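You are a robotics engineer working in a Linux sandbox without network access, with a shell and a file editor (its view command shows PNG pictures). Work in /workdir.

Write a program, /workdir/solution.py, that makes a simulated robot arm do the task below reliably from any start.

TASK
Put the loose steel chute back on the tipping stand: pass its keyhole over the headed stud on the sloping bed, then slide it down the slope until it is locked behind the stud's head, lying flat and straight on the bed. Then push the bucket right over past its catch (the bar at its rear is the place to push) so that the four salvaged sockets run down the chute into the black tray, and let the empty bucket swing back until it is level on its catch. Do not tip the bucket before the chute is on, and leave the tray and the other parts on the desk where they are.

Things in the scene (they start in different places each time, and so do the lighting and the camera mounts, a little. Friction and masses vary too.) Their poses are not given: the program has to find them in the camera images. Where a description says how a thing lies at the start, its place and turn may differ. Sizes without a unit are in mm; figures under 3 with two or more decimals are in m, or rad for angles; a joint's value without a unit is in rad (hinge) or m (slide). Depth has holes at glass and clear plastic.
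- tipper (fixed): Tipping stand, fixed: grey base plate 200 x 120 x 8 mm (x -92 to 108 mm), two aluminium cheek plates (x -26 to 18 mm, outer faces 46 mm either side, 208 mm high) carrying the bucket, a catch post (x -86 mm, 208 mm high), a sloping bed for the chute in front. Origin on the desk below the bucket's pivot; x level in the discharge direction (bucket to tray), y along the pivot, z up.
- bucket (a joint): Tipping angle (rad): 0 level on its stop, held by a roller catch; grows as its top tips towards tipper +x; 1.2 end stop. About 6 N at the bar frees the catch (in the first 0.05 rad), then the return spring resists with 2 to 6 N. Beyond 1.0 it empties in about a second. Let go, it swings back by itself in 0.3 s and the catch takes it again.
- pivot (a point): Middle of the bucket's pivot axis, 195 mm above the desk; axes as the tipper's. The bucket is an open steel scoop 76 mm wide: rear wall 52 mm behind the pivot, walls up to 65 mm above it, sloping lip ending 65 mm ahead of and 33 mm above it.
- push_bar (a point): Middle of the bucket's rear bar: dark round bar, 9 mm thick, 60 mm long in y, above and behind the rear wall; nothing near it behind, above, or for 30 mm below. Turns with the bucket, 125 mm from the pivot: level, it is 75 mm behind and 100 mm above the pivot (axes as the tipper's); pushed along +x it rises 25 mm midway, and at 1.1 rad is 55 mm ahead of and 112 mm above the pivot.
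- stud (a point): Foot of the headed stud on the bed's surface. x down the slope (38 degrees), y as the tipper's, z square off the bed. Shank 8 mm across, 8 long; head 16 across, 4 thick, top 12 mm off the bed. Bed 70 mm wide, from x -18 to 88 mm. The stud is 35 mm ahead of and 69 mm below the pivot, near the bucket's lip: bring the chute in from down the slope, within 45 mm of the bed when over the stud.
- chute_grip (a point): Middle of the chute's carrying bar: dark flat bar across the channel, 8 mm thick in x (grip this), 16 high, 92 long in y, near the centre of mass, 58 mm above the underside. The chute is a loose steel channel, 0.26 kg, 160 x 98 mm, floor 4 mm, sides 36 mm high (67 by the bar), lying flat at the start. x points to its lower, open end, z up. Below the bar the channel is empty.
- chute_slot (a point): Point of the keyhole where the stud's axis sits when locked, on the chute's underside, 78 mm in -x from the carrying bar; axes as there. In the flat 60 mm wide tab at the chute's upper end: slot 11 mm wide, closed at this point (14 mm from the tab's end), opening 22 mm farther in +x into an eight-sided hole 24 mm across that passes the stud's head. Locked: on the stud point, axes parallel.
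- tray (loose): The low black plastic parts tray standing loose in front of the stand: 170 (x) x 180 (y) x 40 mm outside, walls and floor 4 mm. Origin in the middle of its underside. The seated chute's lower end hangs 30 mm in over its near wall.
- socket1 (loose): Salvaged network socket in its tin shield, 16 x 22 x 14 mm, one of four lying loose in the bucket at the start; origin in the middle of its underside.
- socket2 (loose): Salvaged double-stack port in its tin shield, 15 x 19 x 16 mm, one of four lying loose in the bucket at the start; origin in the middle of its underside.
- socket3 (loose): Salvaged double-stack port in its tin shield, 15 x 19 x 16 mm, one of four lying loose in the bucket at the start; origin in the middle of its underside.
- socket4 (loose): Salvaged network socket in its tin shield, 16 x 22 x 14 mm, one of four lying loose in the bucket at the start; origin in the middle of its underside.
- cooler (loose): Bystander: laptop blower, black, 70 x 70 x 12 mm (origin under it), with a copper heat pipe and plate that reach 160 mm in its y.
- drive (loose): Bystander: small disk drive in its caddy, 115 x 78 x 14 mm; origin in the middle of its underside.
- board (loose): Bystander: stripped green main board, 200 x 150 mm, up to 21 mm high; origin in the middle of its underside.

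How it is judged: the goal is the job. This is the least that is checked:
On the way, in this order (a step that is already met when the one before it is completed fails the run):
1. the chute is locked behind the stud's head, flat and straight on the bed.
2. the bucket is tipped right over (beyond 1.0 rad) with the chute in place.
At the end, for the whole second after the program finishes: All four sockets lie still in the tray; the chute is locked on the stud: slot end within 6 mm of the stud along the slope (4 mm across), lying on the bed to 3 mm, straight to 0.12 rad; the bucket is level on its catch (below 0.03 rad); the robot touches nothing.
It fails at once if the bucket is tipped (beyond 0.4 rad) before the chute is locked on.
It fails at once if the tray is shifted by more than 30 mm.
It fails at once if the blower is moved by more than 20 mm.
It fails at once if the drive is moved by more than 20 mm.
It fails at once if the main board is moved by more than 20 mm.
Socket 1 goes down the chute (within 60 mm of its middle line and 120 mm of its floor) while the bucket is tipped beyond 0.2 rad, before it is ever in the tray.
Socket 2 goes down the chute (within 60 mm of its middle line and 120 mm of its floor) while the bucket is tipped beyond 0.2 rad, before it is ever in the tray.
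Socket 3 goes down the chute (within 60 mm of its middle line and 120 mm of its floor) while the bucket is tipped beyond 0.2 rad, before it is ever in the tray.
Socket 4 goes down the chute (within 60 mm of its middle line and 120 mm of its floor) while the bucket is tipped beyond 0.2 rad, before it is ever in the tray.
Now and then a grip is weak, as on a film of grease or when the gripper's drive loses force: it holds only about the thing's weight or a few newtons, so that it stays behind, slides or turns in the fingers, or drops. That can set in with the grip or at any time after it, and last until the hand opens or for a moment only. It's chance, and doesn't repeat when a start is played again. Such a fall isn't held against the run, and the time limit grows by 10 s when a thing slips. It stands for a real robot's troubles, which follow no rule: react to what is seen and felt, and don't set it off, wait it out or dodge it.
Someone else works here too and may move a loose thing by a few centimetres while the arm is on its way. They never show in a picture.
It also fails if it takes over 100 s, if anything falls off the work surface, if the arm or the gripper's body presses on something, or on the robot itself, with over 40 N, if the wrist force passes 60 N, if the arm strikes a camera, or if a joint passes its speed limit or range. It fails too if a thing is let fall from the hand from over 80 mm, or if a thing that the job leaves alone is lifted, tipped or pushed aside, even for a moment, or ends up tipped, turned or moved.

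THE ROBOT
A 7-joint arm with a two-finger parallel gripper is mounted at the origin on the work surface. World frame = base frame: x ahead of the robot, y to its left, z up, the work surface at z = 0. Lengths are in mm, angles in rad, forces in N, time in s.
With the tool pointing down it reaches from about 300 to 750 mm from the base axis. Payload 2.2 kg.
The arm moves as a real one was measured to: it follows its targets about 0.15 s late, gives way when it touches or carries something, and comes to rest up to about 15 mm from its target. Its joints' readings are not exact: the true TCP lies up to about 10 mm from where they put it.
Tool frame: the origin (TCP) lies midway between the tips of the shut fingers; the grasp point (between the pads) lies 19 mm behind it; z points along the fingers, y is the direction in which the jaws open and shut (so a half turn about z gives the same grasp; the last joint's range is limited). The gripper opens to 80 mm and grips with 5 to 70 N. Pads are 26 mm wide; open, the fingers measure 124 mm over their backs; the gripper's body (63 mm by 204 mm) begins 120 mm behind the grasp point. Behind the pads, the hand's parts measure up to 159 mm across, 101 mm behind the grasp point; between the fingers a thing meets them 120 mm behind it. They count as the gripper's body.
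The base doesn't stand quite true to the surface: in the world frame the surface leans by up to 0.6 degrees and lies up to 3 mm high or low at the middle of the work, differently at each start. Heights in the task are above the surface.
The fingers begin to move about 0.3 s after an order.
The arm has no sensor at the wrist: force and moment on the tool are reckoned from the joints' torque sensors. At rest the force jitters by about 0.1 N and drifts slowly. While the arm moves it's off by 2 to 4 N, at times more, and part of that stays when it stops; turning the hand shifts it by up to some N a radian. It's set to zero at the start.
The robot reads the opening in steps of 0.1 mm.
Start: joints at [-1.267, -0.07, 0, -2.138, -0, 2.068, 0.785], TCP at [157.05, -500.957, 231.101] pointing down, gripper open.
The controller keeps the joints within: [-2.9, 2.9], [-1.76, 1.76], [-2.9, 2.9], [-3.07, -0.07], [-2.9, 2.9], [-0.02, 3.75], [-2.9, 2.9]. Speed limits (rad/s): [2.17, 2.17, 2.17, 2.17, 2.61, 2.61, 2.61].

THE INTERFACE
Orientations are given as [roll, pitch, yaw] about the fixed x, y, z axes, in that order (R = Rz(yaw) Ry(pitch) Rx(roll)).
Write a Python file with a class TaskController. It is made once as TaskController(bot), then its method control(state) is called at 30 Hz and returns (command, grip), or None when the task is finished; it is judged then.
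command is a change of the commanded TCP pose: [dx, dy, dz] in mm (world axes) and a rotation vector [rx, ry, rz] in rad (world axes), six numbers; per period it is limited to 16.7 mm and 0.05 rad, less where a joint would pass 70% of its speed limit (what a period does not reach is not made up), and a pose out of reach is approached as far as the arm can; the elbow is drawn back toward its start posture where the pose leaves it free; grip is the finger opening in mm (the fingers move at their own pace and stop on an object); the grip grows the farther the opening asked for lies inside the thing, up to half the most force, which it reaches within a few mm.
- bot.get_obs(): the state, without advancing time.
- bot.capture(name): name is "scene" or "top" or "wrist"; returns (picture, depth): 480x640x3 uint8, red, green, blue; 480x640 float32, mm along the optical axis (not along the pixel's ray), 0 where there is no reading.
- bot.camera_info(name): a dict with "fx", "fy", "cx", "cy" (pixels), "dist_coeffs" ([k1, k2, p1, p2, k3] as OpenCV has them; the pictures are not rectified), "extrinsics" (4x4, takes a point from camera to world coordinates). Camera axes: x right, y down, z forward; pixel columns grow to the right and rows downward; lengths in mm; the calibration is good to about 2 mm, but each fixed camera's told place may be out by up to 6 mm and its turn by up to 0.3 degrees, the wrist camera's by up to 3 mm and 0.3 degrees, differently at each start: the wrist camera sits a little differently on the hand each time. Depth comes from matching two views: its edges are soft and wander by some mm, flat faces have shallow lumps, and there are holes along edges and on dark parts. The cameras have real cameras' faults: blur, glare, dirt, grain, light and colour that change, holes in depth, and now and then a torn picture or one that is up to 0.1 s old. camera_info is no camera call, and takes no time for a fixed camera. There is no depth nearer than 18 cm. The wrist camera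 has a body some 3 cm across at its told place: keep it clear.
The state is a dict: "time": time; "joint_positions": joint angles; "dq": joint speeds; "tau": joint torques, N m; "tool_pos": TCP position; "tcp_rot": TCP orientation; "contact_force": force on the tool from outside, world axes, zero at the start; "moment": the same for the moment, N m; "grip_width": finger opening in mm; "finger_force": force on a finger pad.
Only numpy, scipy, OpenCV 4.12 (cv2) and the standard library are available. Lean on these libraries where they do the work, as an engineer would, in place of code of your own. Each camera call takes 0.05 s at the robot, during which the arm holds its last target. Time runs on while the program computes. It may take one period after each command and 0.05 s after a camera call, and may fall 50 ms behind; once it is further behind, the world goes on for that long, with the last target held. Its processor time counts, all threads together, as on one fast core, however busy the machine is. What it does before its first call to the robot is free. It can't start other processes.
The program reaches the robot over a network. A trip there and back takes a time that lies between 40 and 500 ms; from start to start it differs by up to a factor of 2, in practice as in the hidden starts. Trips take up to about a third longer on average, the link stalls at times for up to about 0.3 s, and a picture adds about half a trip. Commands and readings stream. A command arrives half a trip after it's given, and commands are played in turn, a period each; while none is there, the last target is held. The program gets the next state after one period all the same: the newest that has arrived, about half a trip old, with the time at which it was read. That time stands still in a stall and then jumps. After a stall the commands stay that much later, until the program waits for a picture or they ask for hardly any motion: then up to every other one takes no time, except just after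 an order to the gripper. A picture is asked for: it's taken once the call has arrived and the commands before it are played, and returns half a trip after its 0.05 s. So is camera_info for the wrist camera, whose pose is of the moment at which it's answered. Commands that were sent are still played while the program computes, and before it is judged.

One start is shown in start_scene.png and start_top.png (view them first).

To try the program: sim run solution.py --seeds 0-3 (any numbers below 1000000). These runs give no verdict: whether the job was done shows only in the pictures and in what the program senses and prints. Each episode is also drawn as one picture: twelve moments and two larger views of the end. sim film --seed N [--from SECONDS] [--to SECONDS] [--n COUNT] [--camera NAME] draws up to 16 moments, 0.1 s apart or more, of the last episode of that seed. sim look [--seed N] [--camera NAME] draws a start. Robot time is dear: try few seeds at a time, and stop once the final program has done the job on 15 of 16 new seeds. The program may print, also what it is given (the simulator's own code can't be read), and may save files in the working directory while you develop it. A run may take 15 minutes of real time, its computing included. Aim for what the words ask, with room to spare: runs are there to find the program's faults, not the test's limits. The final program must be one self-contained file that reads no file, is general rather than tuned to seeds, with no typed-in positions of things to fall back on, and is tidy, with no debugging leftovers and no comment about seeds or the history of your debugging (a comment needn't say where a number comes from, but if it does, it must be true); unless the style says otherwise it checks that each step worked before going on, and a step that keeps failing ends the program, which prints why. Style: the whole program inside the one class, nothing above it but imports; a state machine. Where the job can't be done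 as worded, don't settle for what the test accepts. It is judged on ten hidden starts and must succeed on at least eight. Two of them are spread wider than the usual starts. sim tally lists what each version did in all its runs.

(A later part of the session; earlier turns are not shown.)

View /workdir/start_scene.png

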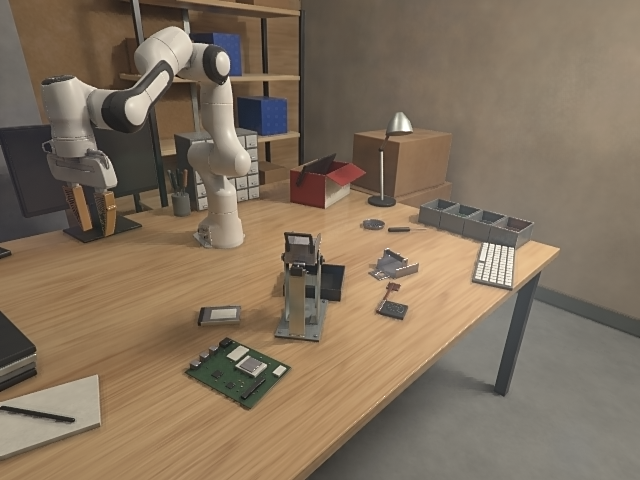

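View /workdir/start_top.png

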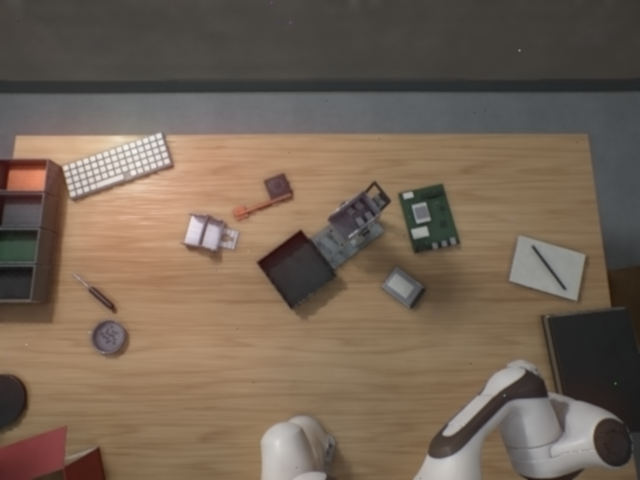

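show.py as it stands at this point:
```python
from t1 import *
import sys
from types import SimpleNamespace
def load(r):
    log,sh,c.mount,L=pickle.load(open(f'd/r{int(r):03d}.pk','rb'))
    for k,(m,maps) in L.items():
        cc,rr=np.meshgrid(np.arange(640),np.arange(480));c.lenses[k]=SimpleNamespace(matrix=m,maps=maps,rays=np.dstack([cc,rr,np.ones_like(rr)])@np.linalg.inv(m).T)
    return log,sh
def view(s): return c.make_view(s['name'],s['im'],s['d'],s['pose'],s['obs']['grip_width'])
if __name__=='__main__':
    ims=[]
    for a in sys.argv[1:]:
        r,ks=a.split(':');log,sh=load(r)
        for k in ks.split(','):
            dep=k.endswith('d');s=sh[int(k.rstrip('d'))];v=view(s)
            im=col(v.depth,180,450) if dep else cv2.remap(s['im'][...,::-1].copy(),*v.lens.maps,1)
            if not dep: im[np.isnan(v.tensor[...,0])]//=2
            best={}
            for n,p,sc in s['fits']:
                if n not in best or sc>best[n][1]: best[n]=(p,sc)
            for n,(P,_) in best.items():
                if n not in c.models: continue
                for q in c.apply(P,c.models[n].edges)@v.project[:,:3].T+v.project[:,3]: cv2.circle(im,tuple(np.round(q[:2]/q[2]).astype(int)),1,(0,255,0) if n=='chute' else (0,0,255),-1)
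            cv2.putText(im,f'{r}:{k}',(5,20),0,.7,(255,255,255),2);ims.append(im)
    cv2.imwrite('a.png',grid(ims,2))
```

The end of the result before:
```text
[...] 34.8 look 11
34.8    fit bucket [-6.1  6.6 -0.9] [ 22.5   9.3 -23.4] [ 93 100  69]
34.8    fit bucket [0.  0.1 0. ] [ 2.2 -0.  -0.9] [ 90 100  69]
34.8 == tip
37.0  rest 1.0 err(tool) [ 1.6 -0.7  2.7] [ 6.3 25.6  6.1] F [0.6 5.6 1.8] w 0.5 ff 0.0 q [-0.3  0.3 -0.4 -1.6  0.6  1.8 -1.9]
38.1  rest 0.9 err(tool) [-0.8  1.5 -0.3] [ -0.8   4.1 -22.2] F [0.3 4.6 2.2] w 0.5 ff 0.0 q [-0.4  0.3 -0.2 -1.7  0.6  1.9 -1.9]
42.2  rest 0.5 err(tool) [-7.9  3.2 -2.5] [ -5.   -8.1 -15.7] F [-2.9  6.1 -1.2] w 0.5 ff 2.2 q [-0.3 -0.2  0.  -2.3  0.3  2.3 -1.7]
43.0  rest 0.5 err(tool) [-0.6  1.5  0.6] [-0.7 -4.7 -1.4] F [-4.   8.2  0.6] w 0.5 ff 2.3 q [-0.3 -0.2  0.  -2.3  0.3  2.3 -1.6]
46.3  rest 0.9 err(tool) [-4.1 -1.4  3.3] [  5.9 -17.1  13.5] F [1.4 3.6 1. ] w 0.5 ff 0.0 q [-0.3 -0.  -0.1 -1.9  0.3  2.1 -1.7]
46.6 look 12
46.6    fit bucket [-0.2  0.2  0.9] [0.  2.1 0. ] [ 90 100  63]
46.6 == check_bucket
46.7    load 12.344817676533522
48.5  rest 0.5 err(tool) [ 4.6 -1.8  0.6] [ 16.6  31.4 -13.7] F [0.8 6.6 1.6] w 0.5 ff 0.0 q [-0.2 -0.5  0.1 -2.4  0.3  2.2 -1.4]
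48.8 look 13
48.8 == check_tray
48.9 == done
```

```bash
cd /workdir; cat > push.py <<'E'
from show import *
np.set_printoptions(precision=1)
for r in sys.argv[2:]:
  log,sh=load(r);S=[f[1] for s in sh for f in s['fits'] if f[0]=='bucket'][1];print(r)
  L=[l for l in log if l[2]=='tip']
  for st,T,_,_ in L[75::int(sys.argv[1])]:
    print('%.2f'%st['time'],c.apply(np.linalg.inv(S),T[:3,3]),c.apply(np.linalg.inv(S),st['tool_pos']),st['contact_force']@S[:3,:3],round(st['finger_force'],1),st['tau'][4:],round(np.abs(st['dq']).max(),2))
E
python3 push.py 4 6 7; grep -A40 '== face_bucket' d/r008.txt;  python3 show.py 6:12,13 7:-1 8:-1
```

View /workdir/a.png

```text
6
37.91 [-100.1   -8.1   77.7] [-98.7  -9.4  76.7] [ 0.3 -5.2 -0.7] 0.0 [-0.3  2.8  0.7] 0.09
38.06 [-100.1   -8.1   77.7] [-98.7  -9.7  76.1] [ 0.4 -5.2 -0.3] 0.0 [-0.3  2.7  0.7] 0.13
38.17 [-99.7  -8.1  77.7] [-98.8  -9.8  76. ] [ 0.2 -5.1 -0.2] 0.0 [-0.2  2.6  0.7] 0.13
38.32 [-96.7  -8.1  77.7] [-98.9  -9.8  76.2] [ 0.  -4.9  0. ] 0.0 [-0.3  2.7  0.6] 0.12
38.45 [-91.2  -8.1  77.9] [-98.8  -9.9  76.4] [-0.3 -5.1  0.2] 0.0 [-0.3  2.5  0.8] 0.12
38.58 [-85.8  -8.1  79.7] [-97.9 -10.1  76.3] [-0.7 -5.1  0.4] 0.0 [-0.3  2.4  0.8] 0.13
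38.72 [-80.9  -8.   83. ] [-94.5 -10.7  76.1] [-0.  -5.1  0.1] 0.0 [-0.3  2.7  0.9] 0.12
38.83 [-76.   -8.   86.6] [-89.7 -11.4  76.6] [ 0.7 -4.5 -0.6] 0.0 [-0.2  2.9  0.8] 0.15
38.98 [-71.   -7.9  89.8] [-84.1 -11.8  79.2] [-1.8 -5.  -2.7] 1.5 [0.1 2.2 0.6] 0.21
39.12 [-65.7  -7.9  92.6] [-84.5 -11.5  80.5] [-2.9 -7.2 -2.4] 2.3 [-0.1  1.7  0.8] 0.18
39.25 [-60.4  -7.8  95.4] [-84.4 -11.6  81.1] [-5.  -6.3 -4. ] 3.4 [0.3 1.5 0.8] 0.17
39.38 [-54.9  -7.8  97.8] [-84.3 -11.7  81.8] [-7.3 -6.3 -5.9] 4.5 [0.8 1.  0.8] 0.19
39.52 [-49.3  -7.7  99.9] [-84.1 -11.8  82.6] [-9.3 -7.2 -9.1] 6.3 [1.  0.5 0.8] 0.22
39.64 [-43.6  -7.6 101.8] [-84.3 -11.7  83.5] [-12.3  -8.7 -11.3] 7.9 [ 1.2 -0.1  0.9] 0.22
39.79 [-37.8  -7.6 103.3] [-84.2 -11.8  84.2] [-14.2  -7.2 -10. ] 8.5 [ 1.4 -0.3  0.8] 0.18
39.92 [-31.9  -7.5 104.5] [-83.6 -11.8  85.4] [-17.6  -8.4 -13.4] 10.5 [ 1.9 -0.9  0.9] 0.23
40.05 [-26.   -7.5 105.5] [-83.5 -11.9  86. ] [-20.2  -8.6 -14.4] 11.9 [ 2.2 -1.5  0.9] 0.22
40.18 [-20.1  -7.4 106.1] [-83.5 -12.   86.6] [-23.2  -9.6 -16.2] 13.3 [ 2.3 -1.9  1. ] 0.22
40.32 [-14.1  -7.3 106.4] [-83.4 -12.1  87.3] [-27.7 -10.2 -17.3] 14.7 [ 2.7 -2.8  0.9] 0.23
40.43 [ -8.1  -7.3 106.5] [-83.4 -12.1  87.8] [-30.4  -9.8 -18.5] 15.9 [ 2.9 -3.1  0.9] 0.23
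40.59 [ -2.1  -7.2 106.1] [-83.4 -12.2  88.4] [-34.  -10.8 -18.7] 17.3 [ 3.1 -3.7  1. ] 0.2
40.72 [  3.9  -7.2 105.5] [-83.3 -12.4  89. ] [-37.1 -10.9 -19.2] 18.6 [ 3.2 -4.3  1. ] 0.22
40.83 [  9.8  -7.1 104.6] [-83.3 -12.5  89.5] [-40.5 -11.5 -20.3] 19.9 [ 3.5 -4.7  1.1] 0.23
40.99 [ 15.6  -7.  103.3] [-56.6 -15.8  95.3] [-5.8 -2.6  2.3] 2.9 [1.5 0.5 0.9] 0.61
41.12 [ 21.4  -7.  101.8] [-12.9 -17.6 106.6] [-0.8 -6.9 -0.6] 2.3 [0.9 1.5 0.8] 0.51
41.25 [ 27.1  -6.9 100. ] [  4.6 -11.6 107.3] [-2.8 -7.9  0.9] 2.0 [0.6 2.  0.7] 0.22
41.39 [32.7 -6.9 97.8] [  8.2  -8.1 105.1] [-4.2 -6.2  1.7] 2.0 [0.3 1.8 0.8] 0.12
41.52 [38.  -6.8 95.5] [ 13.4  -8.5 102.3] [-4.9 -5.4  2.3] 1.9 [-0.1  2.   0.8] 0.17
41.65 [41.2 -6.8 94.1] [ 19.7  -8.9 100.3] [-4.7 -4.4  2.8] 2.2 [-0.1  1.9  0.7] 0.19
41.76 [41.9 -6.8 93.8] [24.8 -9.1 98.9] [-4.4 -5.7  1.8] 2.3 [-0.2  2.   0.8] 0.2
42.16 [41.9 -6.8 93.8] [36.5 -9.2 95.1] [-2.7 -4.9  3.2] 2.3 [-0.3  2.2  0.8] 0.05
42.30 [43.7 -6.3 93. ] [36.2 -9.2 95.3] [-2.8 -5.   3.8] 2.2 [-0.4  2.1  0.8] 0.01
42.42 [49.  -5.  90.6] [36.  -9.2 95.4] [-2.7 -5.1  4.1] 2.2 [-0.3  2.1  0.8] 0.01
42.71 [49.8 -4.8 90.2] [40.  -9.  93.5] [-3.9 -6.3  3.7] 2.3 [-0.4  1.6  0.8] 0.1
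42.84 [49.8 -4.8 90.2] [43.7 -8.8 91.6] [-3.8 -7.4  2.6] 2.4 [-0.5  1.8  0.8] 0.03
42.99 [49.8 -4.8 90.2] [43.6 -8.8 91.7] [-4.  -7.8  2.7] 2.3 [-0.4  1.7  0.9] 0.02
43.12 [49.8 -4.8 90.2] [43.3 -8.8 91.9] [-4.  -8.3  2.3] 2.4 [-0.4  1.7  0.9] 0.04
43.26 [49.8 -4.8 90.2] [43.2 -8.8 91.9] [-4.  -8.2  2.1] 2.4 [-0.4  1.7  0.8] 0.04
43.39 [49.8 -4.8 90.2] [43.3 -8.8 91.9] [-4.  -8.2  1.9] 2.4 [-0.5  1.8  0.8] 0.04
43.51 [49.8 -4.8 90.2] [43.3 -8.8 91.9] [-4.  -8.2  1.9] 2.4 [-0.5  1.8  0.8] 0.04
43.62 [49.8 -4.8 90.2] [43.2 -8.8 91.9] [-3.9 -8.3  2.1] 2.4 [-0.4  1.8  0.8] 0.03
43.78 [49.8 -4.8 90.2] [43.2 -8.8 91.9] [-3.9 -8.3  1.9] 2.4 [-0.5  1.7  0.9] 0.03
43.92 [49.8 -4.8 90.2] [43.2 -8.8 91.9] [-4.  -8.4  2. ] 2.4 [-0.4  1.7  0.9] 0.03
44.05 [49.8 -4.8 90.2] [43.2 -8.9 91.9] [-3.9 -8.4  1.9] 2.4 [-0.4  1.8  0.9] 0.03
44.18 [49.8 -4.8 90.2] [43.2 -8.8 91.9] [-4.  -8.4  1.9] 2.4 [-0.4  1.8  0.9] 0.03
44.31 [49.8 -4.8 90.2] [43.2 -8.9 91.9] [-3.9 -8.4  1.9] 2.4 [-0.3  1.9  0.8] 0.03
44.45 [49.8 -4.8 90.2] [43.2 -8.9 91.9] [-3.8 -8.4  1.9] 2.4 [-0.4  1.7  0.8] 0.02
44.59 [ 49.1  -5.1 100.4] [43.2 -8.9 91.9] [-3.9 -8.5  2. ] 2.4 [-0.5  1.8  0.8] 0.02
44.72 [ 47.1  -6.  129.4] [43.2 -8.9 92. ] [-3.7 -8.4  2. ] 2.4 [-0.5  1.8  0.9] 0.02
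44.86 [ 35.7  -6.3 159. ] [42.8 -8.7 92.5] [-5.  -9.3 -1.3] 3.1 [-0.2  1.8  0.9] 0.05
44.98 [  6.8  -5.  168. ] [ 37.3  -8.7 100.7] [-4.3 -5.6 -5.6] 3.1 [0.3 1.2 0.9] 0.21
45.11 [-32.9  -2.7 164.4] [ 31.7 -10.5 129.8] [ 0.2 -5.4 -1. ] 0.0 [-0.2  1.5  0.7] 0.75
45.25 [-65.5  -0.8 161.4] [ 26.9  -9.  168.3] [ 3.3 -4.4  2.8] 0.0 [-0.5  1.8 -0.1] 0.5
45.38 [-79.5  -0.  160.1] [  1.3  -0.6 176.9] [ 3.1 -4.6  3.6] 0.0 [ 0.1  1.5 -0.3] 0.42
45.70 [-80.   0. 160.] [-82.2   5.  153.6] [-0.1 -4.7  0.3] 0.0 [ 1.   1.8 -0.2] 0.4
45.84 [-80.   0. 160.] [-86.    0.7 153.8] [ 1.1 -4.4  1.1] 0.0 [ 1.   1.8 -0.1] 0.1
45.97 [-80.   0. 160.] [-85.1   0.5 156.2] [ 1.6 -4.1  1.2] 0.0 [ 1.   1.9 -0.2] 0.04
46.09 [-80.   0. 160.] [-84.7   0.5 156.4] [ 1.5 -3.6  0. ] 0.0 [ 1.1  2.1 -0.2] 0.01
46.23 [-80.   0. 160.] [-84.3   0.2 156.4] [ 1.5 -3.5  0.2] 0.0 [ 1.1  2.  -0.1] 0.02
7
37.99 [-77.9 -14.9  86.4] [-93.9 -13.4  76.4] [-1.2  2.3 -1.8] 0.0 [0.6 3.4 0.6] 0.11
38.16 [-73.  -14.9  89.8] [-85.3 -13.1  77.6] [-3.4  2.4 -3.2] 2.1 [0.7 3.6 0.8] 0.15
38.29 [-67.8 -14.8  92.8] [-84.9 -13.2  78.9] [-7.3  2.5 -5.3] 2.7 [1.5 2.9 0.7] 0.16
38.42 [-62.5 -14.7  95.6] [-84.6 -13.4  79.7] [-9.7  1.1 -8.9] 4.3 [2.  2.7 0.6] 0.18
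38.55 [-57.1 -14.6  98.2] [-84.3 -13.4  80.8] [-12.8   0.7 -11.5] 5.9 [2.5 2.3 0.8] 0.19
38.69 [-51.5 -14.5 100.4] [-84.4 -13.2  82.3] [-15.3  -1.6 -13.3] 7.8 [2.8 1.9 0.7] 0.21
38.82 [-45.8 -14.4 102.4] [-84.6 -12.8  84. ] [-17.1  -1.7 -15.3] 9.2 [3.2 1.7 0.8] 0.2
38.95 [-40.1 -14.4 104.1] [-84.  -12.3  86.3] [-19.   -2.7 -16.2] 10.4 [3.4 1.5 0.9] 0.2
39.08 [-34.3 -14.3 105.4] [-83.9 -11.6  88.6] [-22.9  -4.1 -16.4] 11.9 [3.5 0.7 0.8] 0.22
39.22 [-28.4 -14.2 106.5] [-83.8 -10.9  90.9] [-26.5  -4.5 -17.7] 13.4 [3.8 0.3 0.8] 0.21
39.33 [-22.4 -14.1 107.3] [-83.7 -10.2  93.2] [-29.1  -5.8 -17.5] 14.5 [ 3.8 -0.2  0.7] 0.22
39.46 [-16.5 -14.  107.7] [-83.5  -9.2  96. ] [-31.6  -5.6 -17.9] 15.6 [ 4.1 -0.7  0.8] 0.21
39.62 [-10.5 -13.9 108. ] [-82.4  -8.  101.6] [-29.6   0.5  -5.7] 13.7 [ 4.3 -1.3  0.7] 0.26
39.75 [ -4.5 -13.9 107.8] [-37.2 -18.9 109.1] [ 1.2  1.3 -0.2] 0.0 [1.3 2.7 0.7] 0.55
39.88 [  1.5 -13.8 107.3] [-12.7 -22.1 108.1] [ 0.2  2.  -1.7] 0.0 [1.5 3.8 0.5] 0.21
40.01 [  7.4 -13.7 106.6] [ -8.7 -15.5 105.8] [-2.   2.8 -1.4] 0.0 [1.5 4.2 0.2] 0.23
40.16 [ 13.3 -13.6 105.6] [ -1.7 -13.5 107.1] [-1.7  3.  -2.6] 0.0 [1.6 4.3 0.4] 0.21
40.26 [ 19.1 -13.5 104.1] [  4.6 -14.6 107.6] [-1.5  2.  -1.6] 0.0 [1.4 4.1 0.2] 0.22
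40.41 [ 24.9 -13.4 102.5] [ 12.6 -15.2 107. ] [-1.9  2.3 -2.3] 0.0 [1.5 4.3 0.1] 0.21
40.56 [ 30.6 -13.3 100.5] [ 19.2 -14.6 105.8] [-2.5  2.7 -1.4] 0.0 [ 1.4  4.1 -0.2] 0.22
40.67 [ 36.1 -13.3  98.2] [ 24.4 -14.2 104.5] [-1.5  2.8 -1.5] 0.0 [ 1.4  4.3 -0.2] 0.22
40.82 [ 40.8 -13.2  96.2] [ 30.8 -13.9 102.7] [-0.8  2.9 -1. ] 0.0 [ 1.2  4.3 -0.3] 0.23
40.94 [ 42.9 -13.2  95.3] [ 36.2 -13.6 100.8] [-1.1  1.4 -1.5] 0.0 [ 1.2  4.3 -0.3] 0.24
41.31 [ 43.  -13.2  95.2] [ 48.5 -12.2  94.6] [-1.3  1.7 -2.5] 0.0 [ 1.3  4.4 -0.4] 0.16
41.44 [ 43.  -13.2  95.2] [ 47.9 -11.2  93.6] [-1.5  1.2 -2.4] 0.0 [ 1.1  4.3 -0.4] 0.09
41.58 [ 43.  -13.2  95.2] [ 46.8 -10.7  92.8] [-1.1  1.2 -2.4] 0.0 [ 1.1  4.4 -0.4] 0.04
41.72 [ 43.  -13.2  95.2] [ 47.2 -11.   93.4] [-0.8  1.9 -2.3] 0.0 [ 1.1  4.4 -0.4] 0.16
41.85 [ 43.  -13.2  95.2] [ 47.6 -11.2  94.3] [-1.3  2.1 -1.8] 0.0 [ 1.1  4.3 -0.4] 0.18
41.98 [ 43.  -13.2  95.2] [ 47.9 -11.2  94.6] [-1.3  2.5 -1.6] 0.0 [ 1.   4.2 -0.4] 0.18
42.12 [ 43.  -13.2  95.2] [ 48.1 -11.1  94.5] [-1.7  2.5 -1.8] 0.0 [ 1.1  4.2 -0.4] 0.16
42.24 [ 43.  -13.2  95.2] [ 48.1 -11.1  94.5] [-1.8  2.7 -2. ] 0.0 [ 1.1  4.2 -0.3] 0.17
42.39 [ 43.  -13.2  95.2] [ 48.1 -11.2  94.6] [-1.5  2.3 -2.2] 0.0 [ 1.1  4.1 -0.3] 0.17
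42.52 [ 43.  -13.2  95.2] [ 48.  -11.2  94.7] [-1.5  2.4 -2.2] 0.0 [ 1.1  4.1 -0.4] 0.17
42.64 [ 43.  -13.2  95.2] [ 48.  -11.2  94.8] [-1.3  2.2 -2.2] 0.0 [ 1.1  4.1 -0.4] 0.17
42.77 [ 43.  -13.2  95.2] [ 47.9 -11.3  94.8] [-1.1  2.3 -2.2] 0.0 [ 1.   3.9 -0.3] 0.17
42.92 [ 43.  -13.2  95.2] [ 47.8 -11.4  94.9] [-1.2  2.5 -2.6] 0.0 [ 1.   3.9 -0.3] 0.16
43.04 [ 43.  -13.2  95.2] [ 47.7 -11.5  95. ] [-1.3  2.6 -2.7] 0.0 [ 1.   3.9 -0.3] 0.16
43.19 [ 43.1 -13.1  98. ] [ 47.5 -11.6  95.1] [-1.1  2.5 -2.3] 0.0 [ 1.   3.8 -0.3] 0.16
43.32 [ 43.4 -12.4 118.4] [ 47.3 -11.7  95.2] [-0.8  2.6 -1.8] 0.0 [ 1.   3.6 -0.3] 0.15
43.45 [ 40.7 -10.9 152.4] [ 47.  -11.8  95.3] [-1.1  2.6 -2.1] 0.0 [ 0.9  3.5 -0.3] 0.15
43.59 [ 19.8  -8.5 168.8] [ 46.5 -12.   98.2] [-0.3  2.9 -3.4] 0.0 [ 0.9  3.2 -0. ] 0.33
43.72 [-17.8  -5.2 166.7] [ 42.9 -15.2 115.6] [ 0.2  2.3 -4.3] 0.0 [-0.3  2.6  0.8] 0.55
43.85 [-55.5  -2.1 162.6] [ 37.5 -18.2 150.6] [ 0.9  0.4 -1.2] 0.0 [0.2 2.3 0.4] 0.6
43.98 [-76.7  -0.3 160.4] [ 20.4 -10.2 172.5] [0.4 1.7 0.4] 0.0 [ 1.7  2.  -0.7] 0.45
44.12 [-80.  -0. 160.] [-11.6   5.4 170.3] [ 0.8  1.6 -1.5] 0.0 [ 1.5  2.  -0.5] 1.16
44.48 [-80.  -0. 160.] [-75.4   3.2 164.7] [-1.6  2.5 -1. ] 0.0 [ 1.9  1.5 -0.1] 0.52
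44.59 [-80.  -0. 160.] [-78.4  -0.7 155.9] [ 0.1  1.  -2.7] 0.0 [ 2.   1.9 -0.4] 0.21
44.74 [-80.  -0. 160.] [-81.3   0.7 152.9] [-0.2  1.4 -2.4] 0.0 [ 1.5  1.8 -0.4] 0.29
44.88 [-80.  -0. 160.] [-83.5   1.4 154. ] [-0.4  2.3 -2.3] 0.0 [ 1.3  1.8 -0.3] 0.37
45.00 [-80.  -0. 160.] [-83.3   0.5 153.9] [ 0.   2.6 -2.2] 0.0 [ 1.1  1.9 -0.1] 0.36
45.15 [-80.  -0. 160.] [-82.5  -0.7 153.8] [-0.8  2.9 -2.6] 0.0 [ 0.9  2.  -0.1] 0.32
45.27 [-80.  -0. 160.] [-82.2  -1.2 154.2] [-0.7  2.4 -2.8] 0.0 [ 0.7  2.  -0.2] 0.32
45.41 [-80.  -0. 160.] [-81.8  -1.6 154.7] [-0.3  2.3 -2.6] 0.0 [ 0.5  2.1 -0.2] 0.27
45.54 [-80.  -0. 160.] [-81.4  -2.1 155.1] [-0.4  2.2 -2.8] 0.0 [ 0.4  2.2 -0.1] 0.28
45.65 [-80.  -0. 160.] [-81.   -2.2 155.2] [-0.3  2.3 -3.1] 0.0 [ 0.3  2.3 -0.1] 0.28
46.18 [-81.2  -0.5 158.4] [-80.4  -2.  155.4] [-0.5  2.5 -3.1] 0.0 [0.5 2.3 0. ] 0.06
46.33 [-86.   -2.6 152. ] [-80.3  -2.  155.6] [-0.6  2.4 -2.9] 0.0 [ 0.4  2.3 -0. ] 0.01
46.44 [-94.6  -6.4 140.7] [-80.1  -2.2 155.6] [-0.9  2.2 -2.8] 0.0 [0.4 2.2 0. ] 0.09
46.59 [-102.6  -10.   126.6] [-80.3  -0.9 155. ] [-0.4  1.3 -2.6] 0.0 [1.9 1.5 0.1] 0.25
46.73 [-106.3  -12.   111.1] [-80.9   2.9 151.6] [ 0.3  2.  -1.1] 0.0 [ 2.1  1.4 -0.2] 0.62
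46.86 [-105.9  -12.4   94.6] [-87.5   3.5 142.9] [-1.2  1.9 -1.2] 0.0 [ 2.2  1.1 -0.1] 0.84
46.98 [-104.8  -12.4   83. ] [-98.2   0.1 126.4] [-0.9  2.3 -0. ] 0.0 [2.3 0.9 0.1] 0.78
47.11 [-104.4  -12.4   77.8] [-105.9   -4.7  103.9] [-2.5  1.9 -2.7] 0.0 [ 2.6  0.8 -0. ] 0.52
47.47 [-104.4  -12.4   77.5] [-103.1  -11.2   74.4] [-0.9  2.9 -1.7] 0.0 [ 1.7  1.8 -0.3] 0.21
47.58 [-104.4  -12.4   77.5] [-102.6  -11.7   74.1] [-1.2  3.  -2.2] 0.0 [ 1.6  1.8 -0.3] 0.14
47.71 [-101.   -13.1   80.1] [-102.8  -11.5   74. ] [-1.6  3.4 -1.4] 0.0 [ 1.6  1.8 -0.3] 0.04
48.08 [-100.   -13.3   80.9] [-99.5 -14.1  74.9] [-0.9  2.4 -2.8] 0.0 [ 1.2  2.4 -0.3] 0.2
48.20 [-100.   -13.3   80.9] [-98.4 -15.4  78.4] [-1.   2.4 -2.5] 0.0 [ 1.2  2.4 -0.4] 0.09
48.35 [-100.   -13.3   80.9] [-98.3 -15.5  79.8] [-1.   1.7 -2.4] 0.0 [ 1.1  2.4 -0.3] 0.05
48.48 [-99.6 -13.3  80.9] [-98.3 -15.5  78.9] [-0.6  1.1 -2.2] 0.0 [ 1.   2.5 -0.4] 0.15
48.61 [-96.6 -13.3  80.9] [-98.5 -15.6  78.4] [-0.2  1.4 -2. ] 0.0 [ 1.1  2.6 -0.2] 0.15
48.74 [-91.1 -13.3  81.1] [-98.7 -15.6  78.3] [-0.2  1.9 -1.8] 0.0 [ 1.   2.5 -0.1] 0.16
48.87 [-85.6 -13.2  82.9] [-98.3 -15.7  78.6] [-0.3  1.5 -1.8] 0.0 [ 0.9  2.6 -0. ] 0.16
49.00 [-80.7 -13.1  86.2] [-95.9 -16.3  78.4] [-1.7  1.4 -1.8] 0.0 [ 0.9  2.3 -0.1] 0.16
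49.14 [-75.9 -13.1  89.7] [-90.7 -17.1  78.6] [-2.3  1.2 -2.6] 0.0 [ 1.   2.2 -0. ] 0.17
49.27 [-70.8 -13.   92.9] [-85.6 -17.8  80.5] [-4.1  2.3 -3.6] 1.5 [1.3 2.1 0.2] 0.2
49.40 [-65.5 -12.9  95.8] [-85.6 -17.4  81.9] [-5.8  0.7 -4.3] 2.4 [1.2 1.2 0.2] 0.25
49.55 [-60.2 -12.8  98.5] [-85.6 -17.4  82.7] [-8.6 -0.1 -7.9] 4.0 [1.5 0.5 0.1] 0.25
49.67 [-54.7 -12.7 100.9] [-85.5 -17.4  83.4] [-11.6  -0.   -8.5] 5.4 [ 1.5 -0.   0.1] 0.27
49.81 [-49.1 -12.6 103. ] [-85.6 -17.3  84.2] [-13.7  -0.9 -11.3] 6.7 [ 1.8 -0.7  0.1] 0.25
49.94 [-43.4 -12.6 104.9] [-85.1 -17.2  85.3] [-15.6  -2.  -13.1] 8.0 [ 1.7 -1.   0.1] 0.25
50.08 [-37.6 -12.5 106.4] [-85.1 -17.1  86.3] [-19.1  -1.9 -14.4] 9.4 [ 1.9 -1.7  0.1] 0.25
50.20 [-31.7 -12.4 107.6] [-85.1 -17.   87.1] [-20.8  -2.3 -15.8] 10.5 [ 2.  -2.1  0.1] 0.25
50.35 [-25.8 -12.3 108.6] [-85.2 -16.6  88.9] [-23.6  -2.6 -16.3] 11.8 [ 1.9 -2.8  0. ] 0.24
50.48 [-19.9 -12.2 109.2] [-85.2 -16.2  90.5] [-26.7  -2.9 -16.6] 13.0 [ 1.9 -3.4  0. ] 0.25
50.62 [-13.9 -12.1 109.5] [-85.1 -15.8  92.4] [-30.1  -3.6 -17. ] 14.2 [ 1.9 -4.3  0. ] 0.25
50.75 [ -7.9 -12.1 109.6] [-84.9 -15.4  94.4] [-32.   -3.7 -16.7] 15.2 [ 1.7 -4.7  0.1] 0.24
50.88 [ -1.9 -12.  109.2] [-84.6 -15.   96.5] [-32.5  -2.9 -15.2] 14.6 [ 1.6 -5.   0. ] 0.18
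51.02 [  4.  -11.9 108.6] [-51.  -19.5 105.5] [-6.   2.5  0.2] 2.4 [1.5 0.1 0.6] 0.54
51.14 [ 10.  -11.8 107.7] [-21.7 -19.1 111.3] [-3.6 -0.2 -0.5] 2.4 [1.5 1.1 0.5] 0.4
51.27 [ 15.8 -11.7 106.5] [ -7.2 -15.5 110.3] [-5.4  0.4 -1.8] 1.9 [1.5 1.9 0.4] 0.2
51.41 [ 21.6 -11.6 104.9] [ -2.1 -13.  107.7] [-5.2  0.8 -0.9] 1.9 [1.4 1.9 0.3] 0.15
51.54 [ 27.3 -11.5 103.2] [  2.5 -12.8 105.8] [-5.4  2.1 -1.3] 2.1 [1.5 1.9 0.2] 0.19
51.67 [ 32.9 -11.5 101. ] [  8.5 -12.9 104.3] [-5.7  3.2 -1.6] 2.0 [1.5 1.9 0.3] 0.2
51.81 [ 38.3 -11.4  98.7] [ 14.3 -12.8 103.2] [-5.7  1.7 -0.3] 2.0 [1.4 1.9 0.1] 0.2
51.93 [ 41.8 -11.3  97.2] [ 19.6 -12.8 102.2] [-6.2  2.3 -0.2] 2.0 [1.4 1.9 0.3] 0.2
52.08 [ 42.6 -11.3  96.8] [ 26.  -12.7 100.3] [-6.4  1.2  0.4] 2.1 [1.4 1.9 0.1] 0.2
52.41 [ 42.6 -11.3  96.8] [ 35.8 -12.6  96.4] [-5.4  1.  -0.3] 2.2 [1.1 2.1 0.2] 0.07
52.57 [ 42.8 -11.2  96.7] [ 35.9 -12.6  96.5] [-5.2  0.7 -0. ] 2.2 [1.1 2.1 0.1] 0.01
52.67 [ 47.5 -10.1  95. ] [ 35.7 -12.6  96.6] [-5.1  1.4  0.1] 2.2 [1.  2.2 0.2] 0.0
52.83 [51.  -9.2 93.7] [ 35.6 -12.6  96.6] [-5.3  1.4 -0. ] 2.2 [1.  2.  0.2] 0.02
53.19 [51.  -9.2 93.7] [ 42.5 -12.3  93.4] [-6.3  0.3 -1.2] 2.4 [1.1 2.1 0.7] 0.08
53.33 [51.  -9.2 93.7] [ 43.7 -12.2  92.8] [-5.9 -1.  -0.8] 2.4 [1.  2.1 0.6] 0.02
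53.43 [51.  -9.2 93.7] [ 43.3 -12.   92.9] [-5.7 -0.5 -0.9] 2.4 [1.  2.  0.6] 0.02
53.58 [51.  -9.2 93.7] [ 42.9 -11.8  93. ] [-6.1 -0.7 -1.9] 2.5 [0.9 2.1 0.7] 0.04
53.72 [51.  -9.2 93.7] [ 43.  -11.8  92.9] [-6.  -0.2 -1.6] 2.5 [0.9 2.1 0.6] 0.05
53.84 [51.  -9.2 93.7] [ 43.  -11.8  93. ] [-6.1 -0.  -1.7] 2.5 [0.9 2.  0.7] 0.05
53.98 [51.  -9.2 93.7] [ 43.  -11.8  93. ] [-6.   0.1 -1.5] 2.5 [0.7 2.1 0.7] 0.04
54.11 [51.  -9.2 93.7] [ 43.  -11.9  93. ] [-6.2  0.2 -1.4] 2.5 [0.6 2.1 0.6] 0.04
54.25 [51.  -9.2 93.7] [ 42.9 -11.8  93. ] [-6.3  0.6 -1.1] 2.4 [0.6 1.9 0.7] 0.04
54.38 [51.  -9.2 93.7] [ 42.9 -11.9  93. ] [-6.2  0.6 -0.9] 2.4 [0.5 1.9 0.6] 0.04
54.50 [51.  -9.2 93.7] [ 42.9 -11.9  93. ] [-6.2  0.7 -0.8] 2.4 [0.3 1.9 0.7] 0.04
54.65 [51.  -9.2 93.7] [ 42.9 -11.9  93. ] [-6.2  0.8 -0.8] 2.4 [0.3 2.  0.6] 0.04
54.78 [51.  -9.2 93.7] [ 42.9 -11.9  93. ] [-6.1  0.9 -0.6] 2.4 [0.4 1.9 0.6] 0.03
54.92 [50.8 -9.2 96.5] [ 43.  -11.9  93. ] [-6.2  1.1 -0.9] 2.4 [0.4 1.9 0.6] 0.03
55.05 [ 49.1  -9.5 116.4] [ 43.  -11.9  93. ] [-6.2  1.2 -0.9] 2.5 [0.3 2.  0.6] 0.03
55.18 [ 43.4  -9.9 150.5] [ 43.  -11.9  93. ] [-6.2  1.2 -1.2] 2.5 [0.2 2.  0.6] 0.03
55.32 [ 21.9  -8.5 168.2] [ 42.3 -11.7  93.9] [-8.1  0.4 -5.2] 3.3 [-0.4  1.8  0.7] 0.09
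55.45 [-15.3  -5.5 167. ] [ 35.8 -11.2 106.7] [-5.8  3.5 -8.2] 2.9 [0.1 0.8 1. ] 0.44
55.58 [-53.3  -2.2 162.9] [ 33.2 -15.3 141.7] [-1.2  1.3 -1.4] 0.0 [-0.3  1.7  0.6] 0.7
55.71 [-75.7  -0.4 160.5] [ 25.8 -12.6 174.7] [1.1 1.3 1.2] 0.0 [-0.   1.7  0.2] 0.42
55.84 [-80.  -0. 160.] [ -5.9   1.2 177. ] [ 1.   2.3 -0.9] 0.0 [ 0.7  1.8 -0.5] 0.55
56.19 [-80.  -0. 160.] [-83.2   5.2 151.3] [-2.   2.3 -2.9] 0.0 [ 1.9  1.7 -0.3] 0.28
56.33 [-80.  -0. 160.] [-83.7   2.1 153. ] [-2.2  2.3 -3.6] 0.0 [ 1.9  1.6 -0.2] 0.06
56.48 [-80.  -0. 160.] [-83.4   1.5 154.7] [-2.5  2.  -3.6] 0.0 [ 1.8  1.6 -0.2] 0.01
29.8 == face_bucket
33.9  rest 1.3 err(tool) [ 1.9 -5.4  4.3] [ -0.7 -46.1  38.1] F [-5.1 -1.6  0.2] w 0.5 ff 0.0 q [ 1.4 -0.4 -1.7 -1.9 -0.1  2.4 -1.5]
34.2 look 11
34.2    fit bucket [-2.1  2.5 -1.7] [ 14.2   5.6 -14.3] [ 91 100  69]
34.2    fit bucket [0.6 0.1 0.3] [ 1.6 -6.9 -0.3] [ 89 100  69]
34.2 == tip
35.9  rest 0.6 err(tool) [ 3.5 -6.   3.9] [  6.3 -24.4  24.5] F [-5.1 -1.3 -1.7] w 0.5 ff 0.0 q [ 1.7 -0.8 -1.9 -1.6 -0.2  2.2 -1.4]
37.0  rest 0.8 err(tool) [-2.5  2.4  2.6] [ -6.8 -19.5   6.8] F [-6.4 -2.  -1.5] w 0.5 ff 0.0 q [ 1.7 -0.9 -1.8 -1.6 -0.2  2.2 -1.4]
41.4  rest 0.8 err(tool) [2.  0.9 0.9] [ 0.5 15.1 30.3] F [-5.  -0.4 -1.2] w 0.5 ff 0.0 q [ 1.2 -0.5 -1.4 -2.2 -0.2  2.6 -1.3]
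45.0  rest 1.2 err(tool) [25.8 -3.1  5.9] [  6.  -38.7  27.9] F [-5.3 -2.2 -1. ] w 0.5 ff 0.0 q [ 1.4 -0.3 -1.6 -1.9  0.2  2.4 -1.6]
45.4 look 12
45.4    fit bucket [-0.1  0.8  0.3] [-0.  12.2  0. ] [ 90 100  66]
45.4 == check_bucket
45.4 RETRY the bucket did not go right over
45.4 == tip
46.9  rest 0.4 err(tool) [25.1  7.5 -9.9] [-24.3 -33.4  31. ] F [ -0.5   0.2 -22.6] w 0.5 ff 9.3 q [ 1.7 -0.7 -1.9 -1.7 -0.1  2.2 -1.4]
48.7  rest 1.0 err(tool) [ -1.3 -12.6  20.8] [20.8 -4.9 -6.3] F [-5.6 -1.8 -2.4] w 0.5 ff 0.0 q [ 1.7 -0.9 -1.9 -1.6 -0.3  2.2 -1.4]
52.9  rest 0.5 err(tool) [ 2.  -4.8 15.5] [ 8.2 10.6  9.7] F [-9.5  1.8 -1.7] w 0.5 ff 3.0 q [ 1.3 -0.5 -1.4 -2.2 -0.2  2.6 -1.3]
54.0  rest 0.5 err(tool) [-2.9 -3.6  1.1] [  2.  -11.7   5. ] F [-9.9  0.7 -1.5] w 0.5 ff 2.8 q [ 1.2 -0.4 -1.4 -2.2 -0.1  2.6 -1.4]
54.8  rest 0.8 err(tool) [-2.1 -3.7  1.3] [ 1.  -7.1  0.3] F [-10.5  -1.   -0.6] w 0.5 ff 3.2 q [ 1.2 -0.4 -1.3 -2.2 -0.   2.6 -1.5]
59.0  rest 1.7 err(tool) [26.4 -0.1  7.6] [ -4.3 -28.4  55. ] F [-5.2 -3.1 -0.8] w 0.5 ff 0.0 q [ 0.3  0.1 -0.7 -1.9  0.6  2.3 -1.9]
59.3 look 13
59.3    fit bucket [-1.2  3.6  0.7] [-0.  16.8  0. ] [ 91 100  66]
59.3 == check_bucket
59.3    load 62.16084859719993
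61.3  rest 0.6 err(tool) [32.  -0.6  5.6] [14.6  5.4 31.2] F [-4.7 -1.6 -1.6] w 0.5 ff 0.0 q [ 0.2 -0.4 -0.1 -2.5  0.3  2.6 -1.4]
61.6 look 14
61.6 == check_tray
61.7 == done
```

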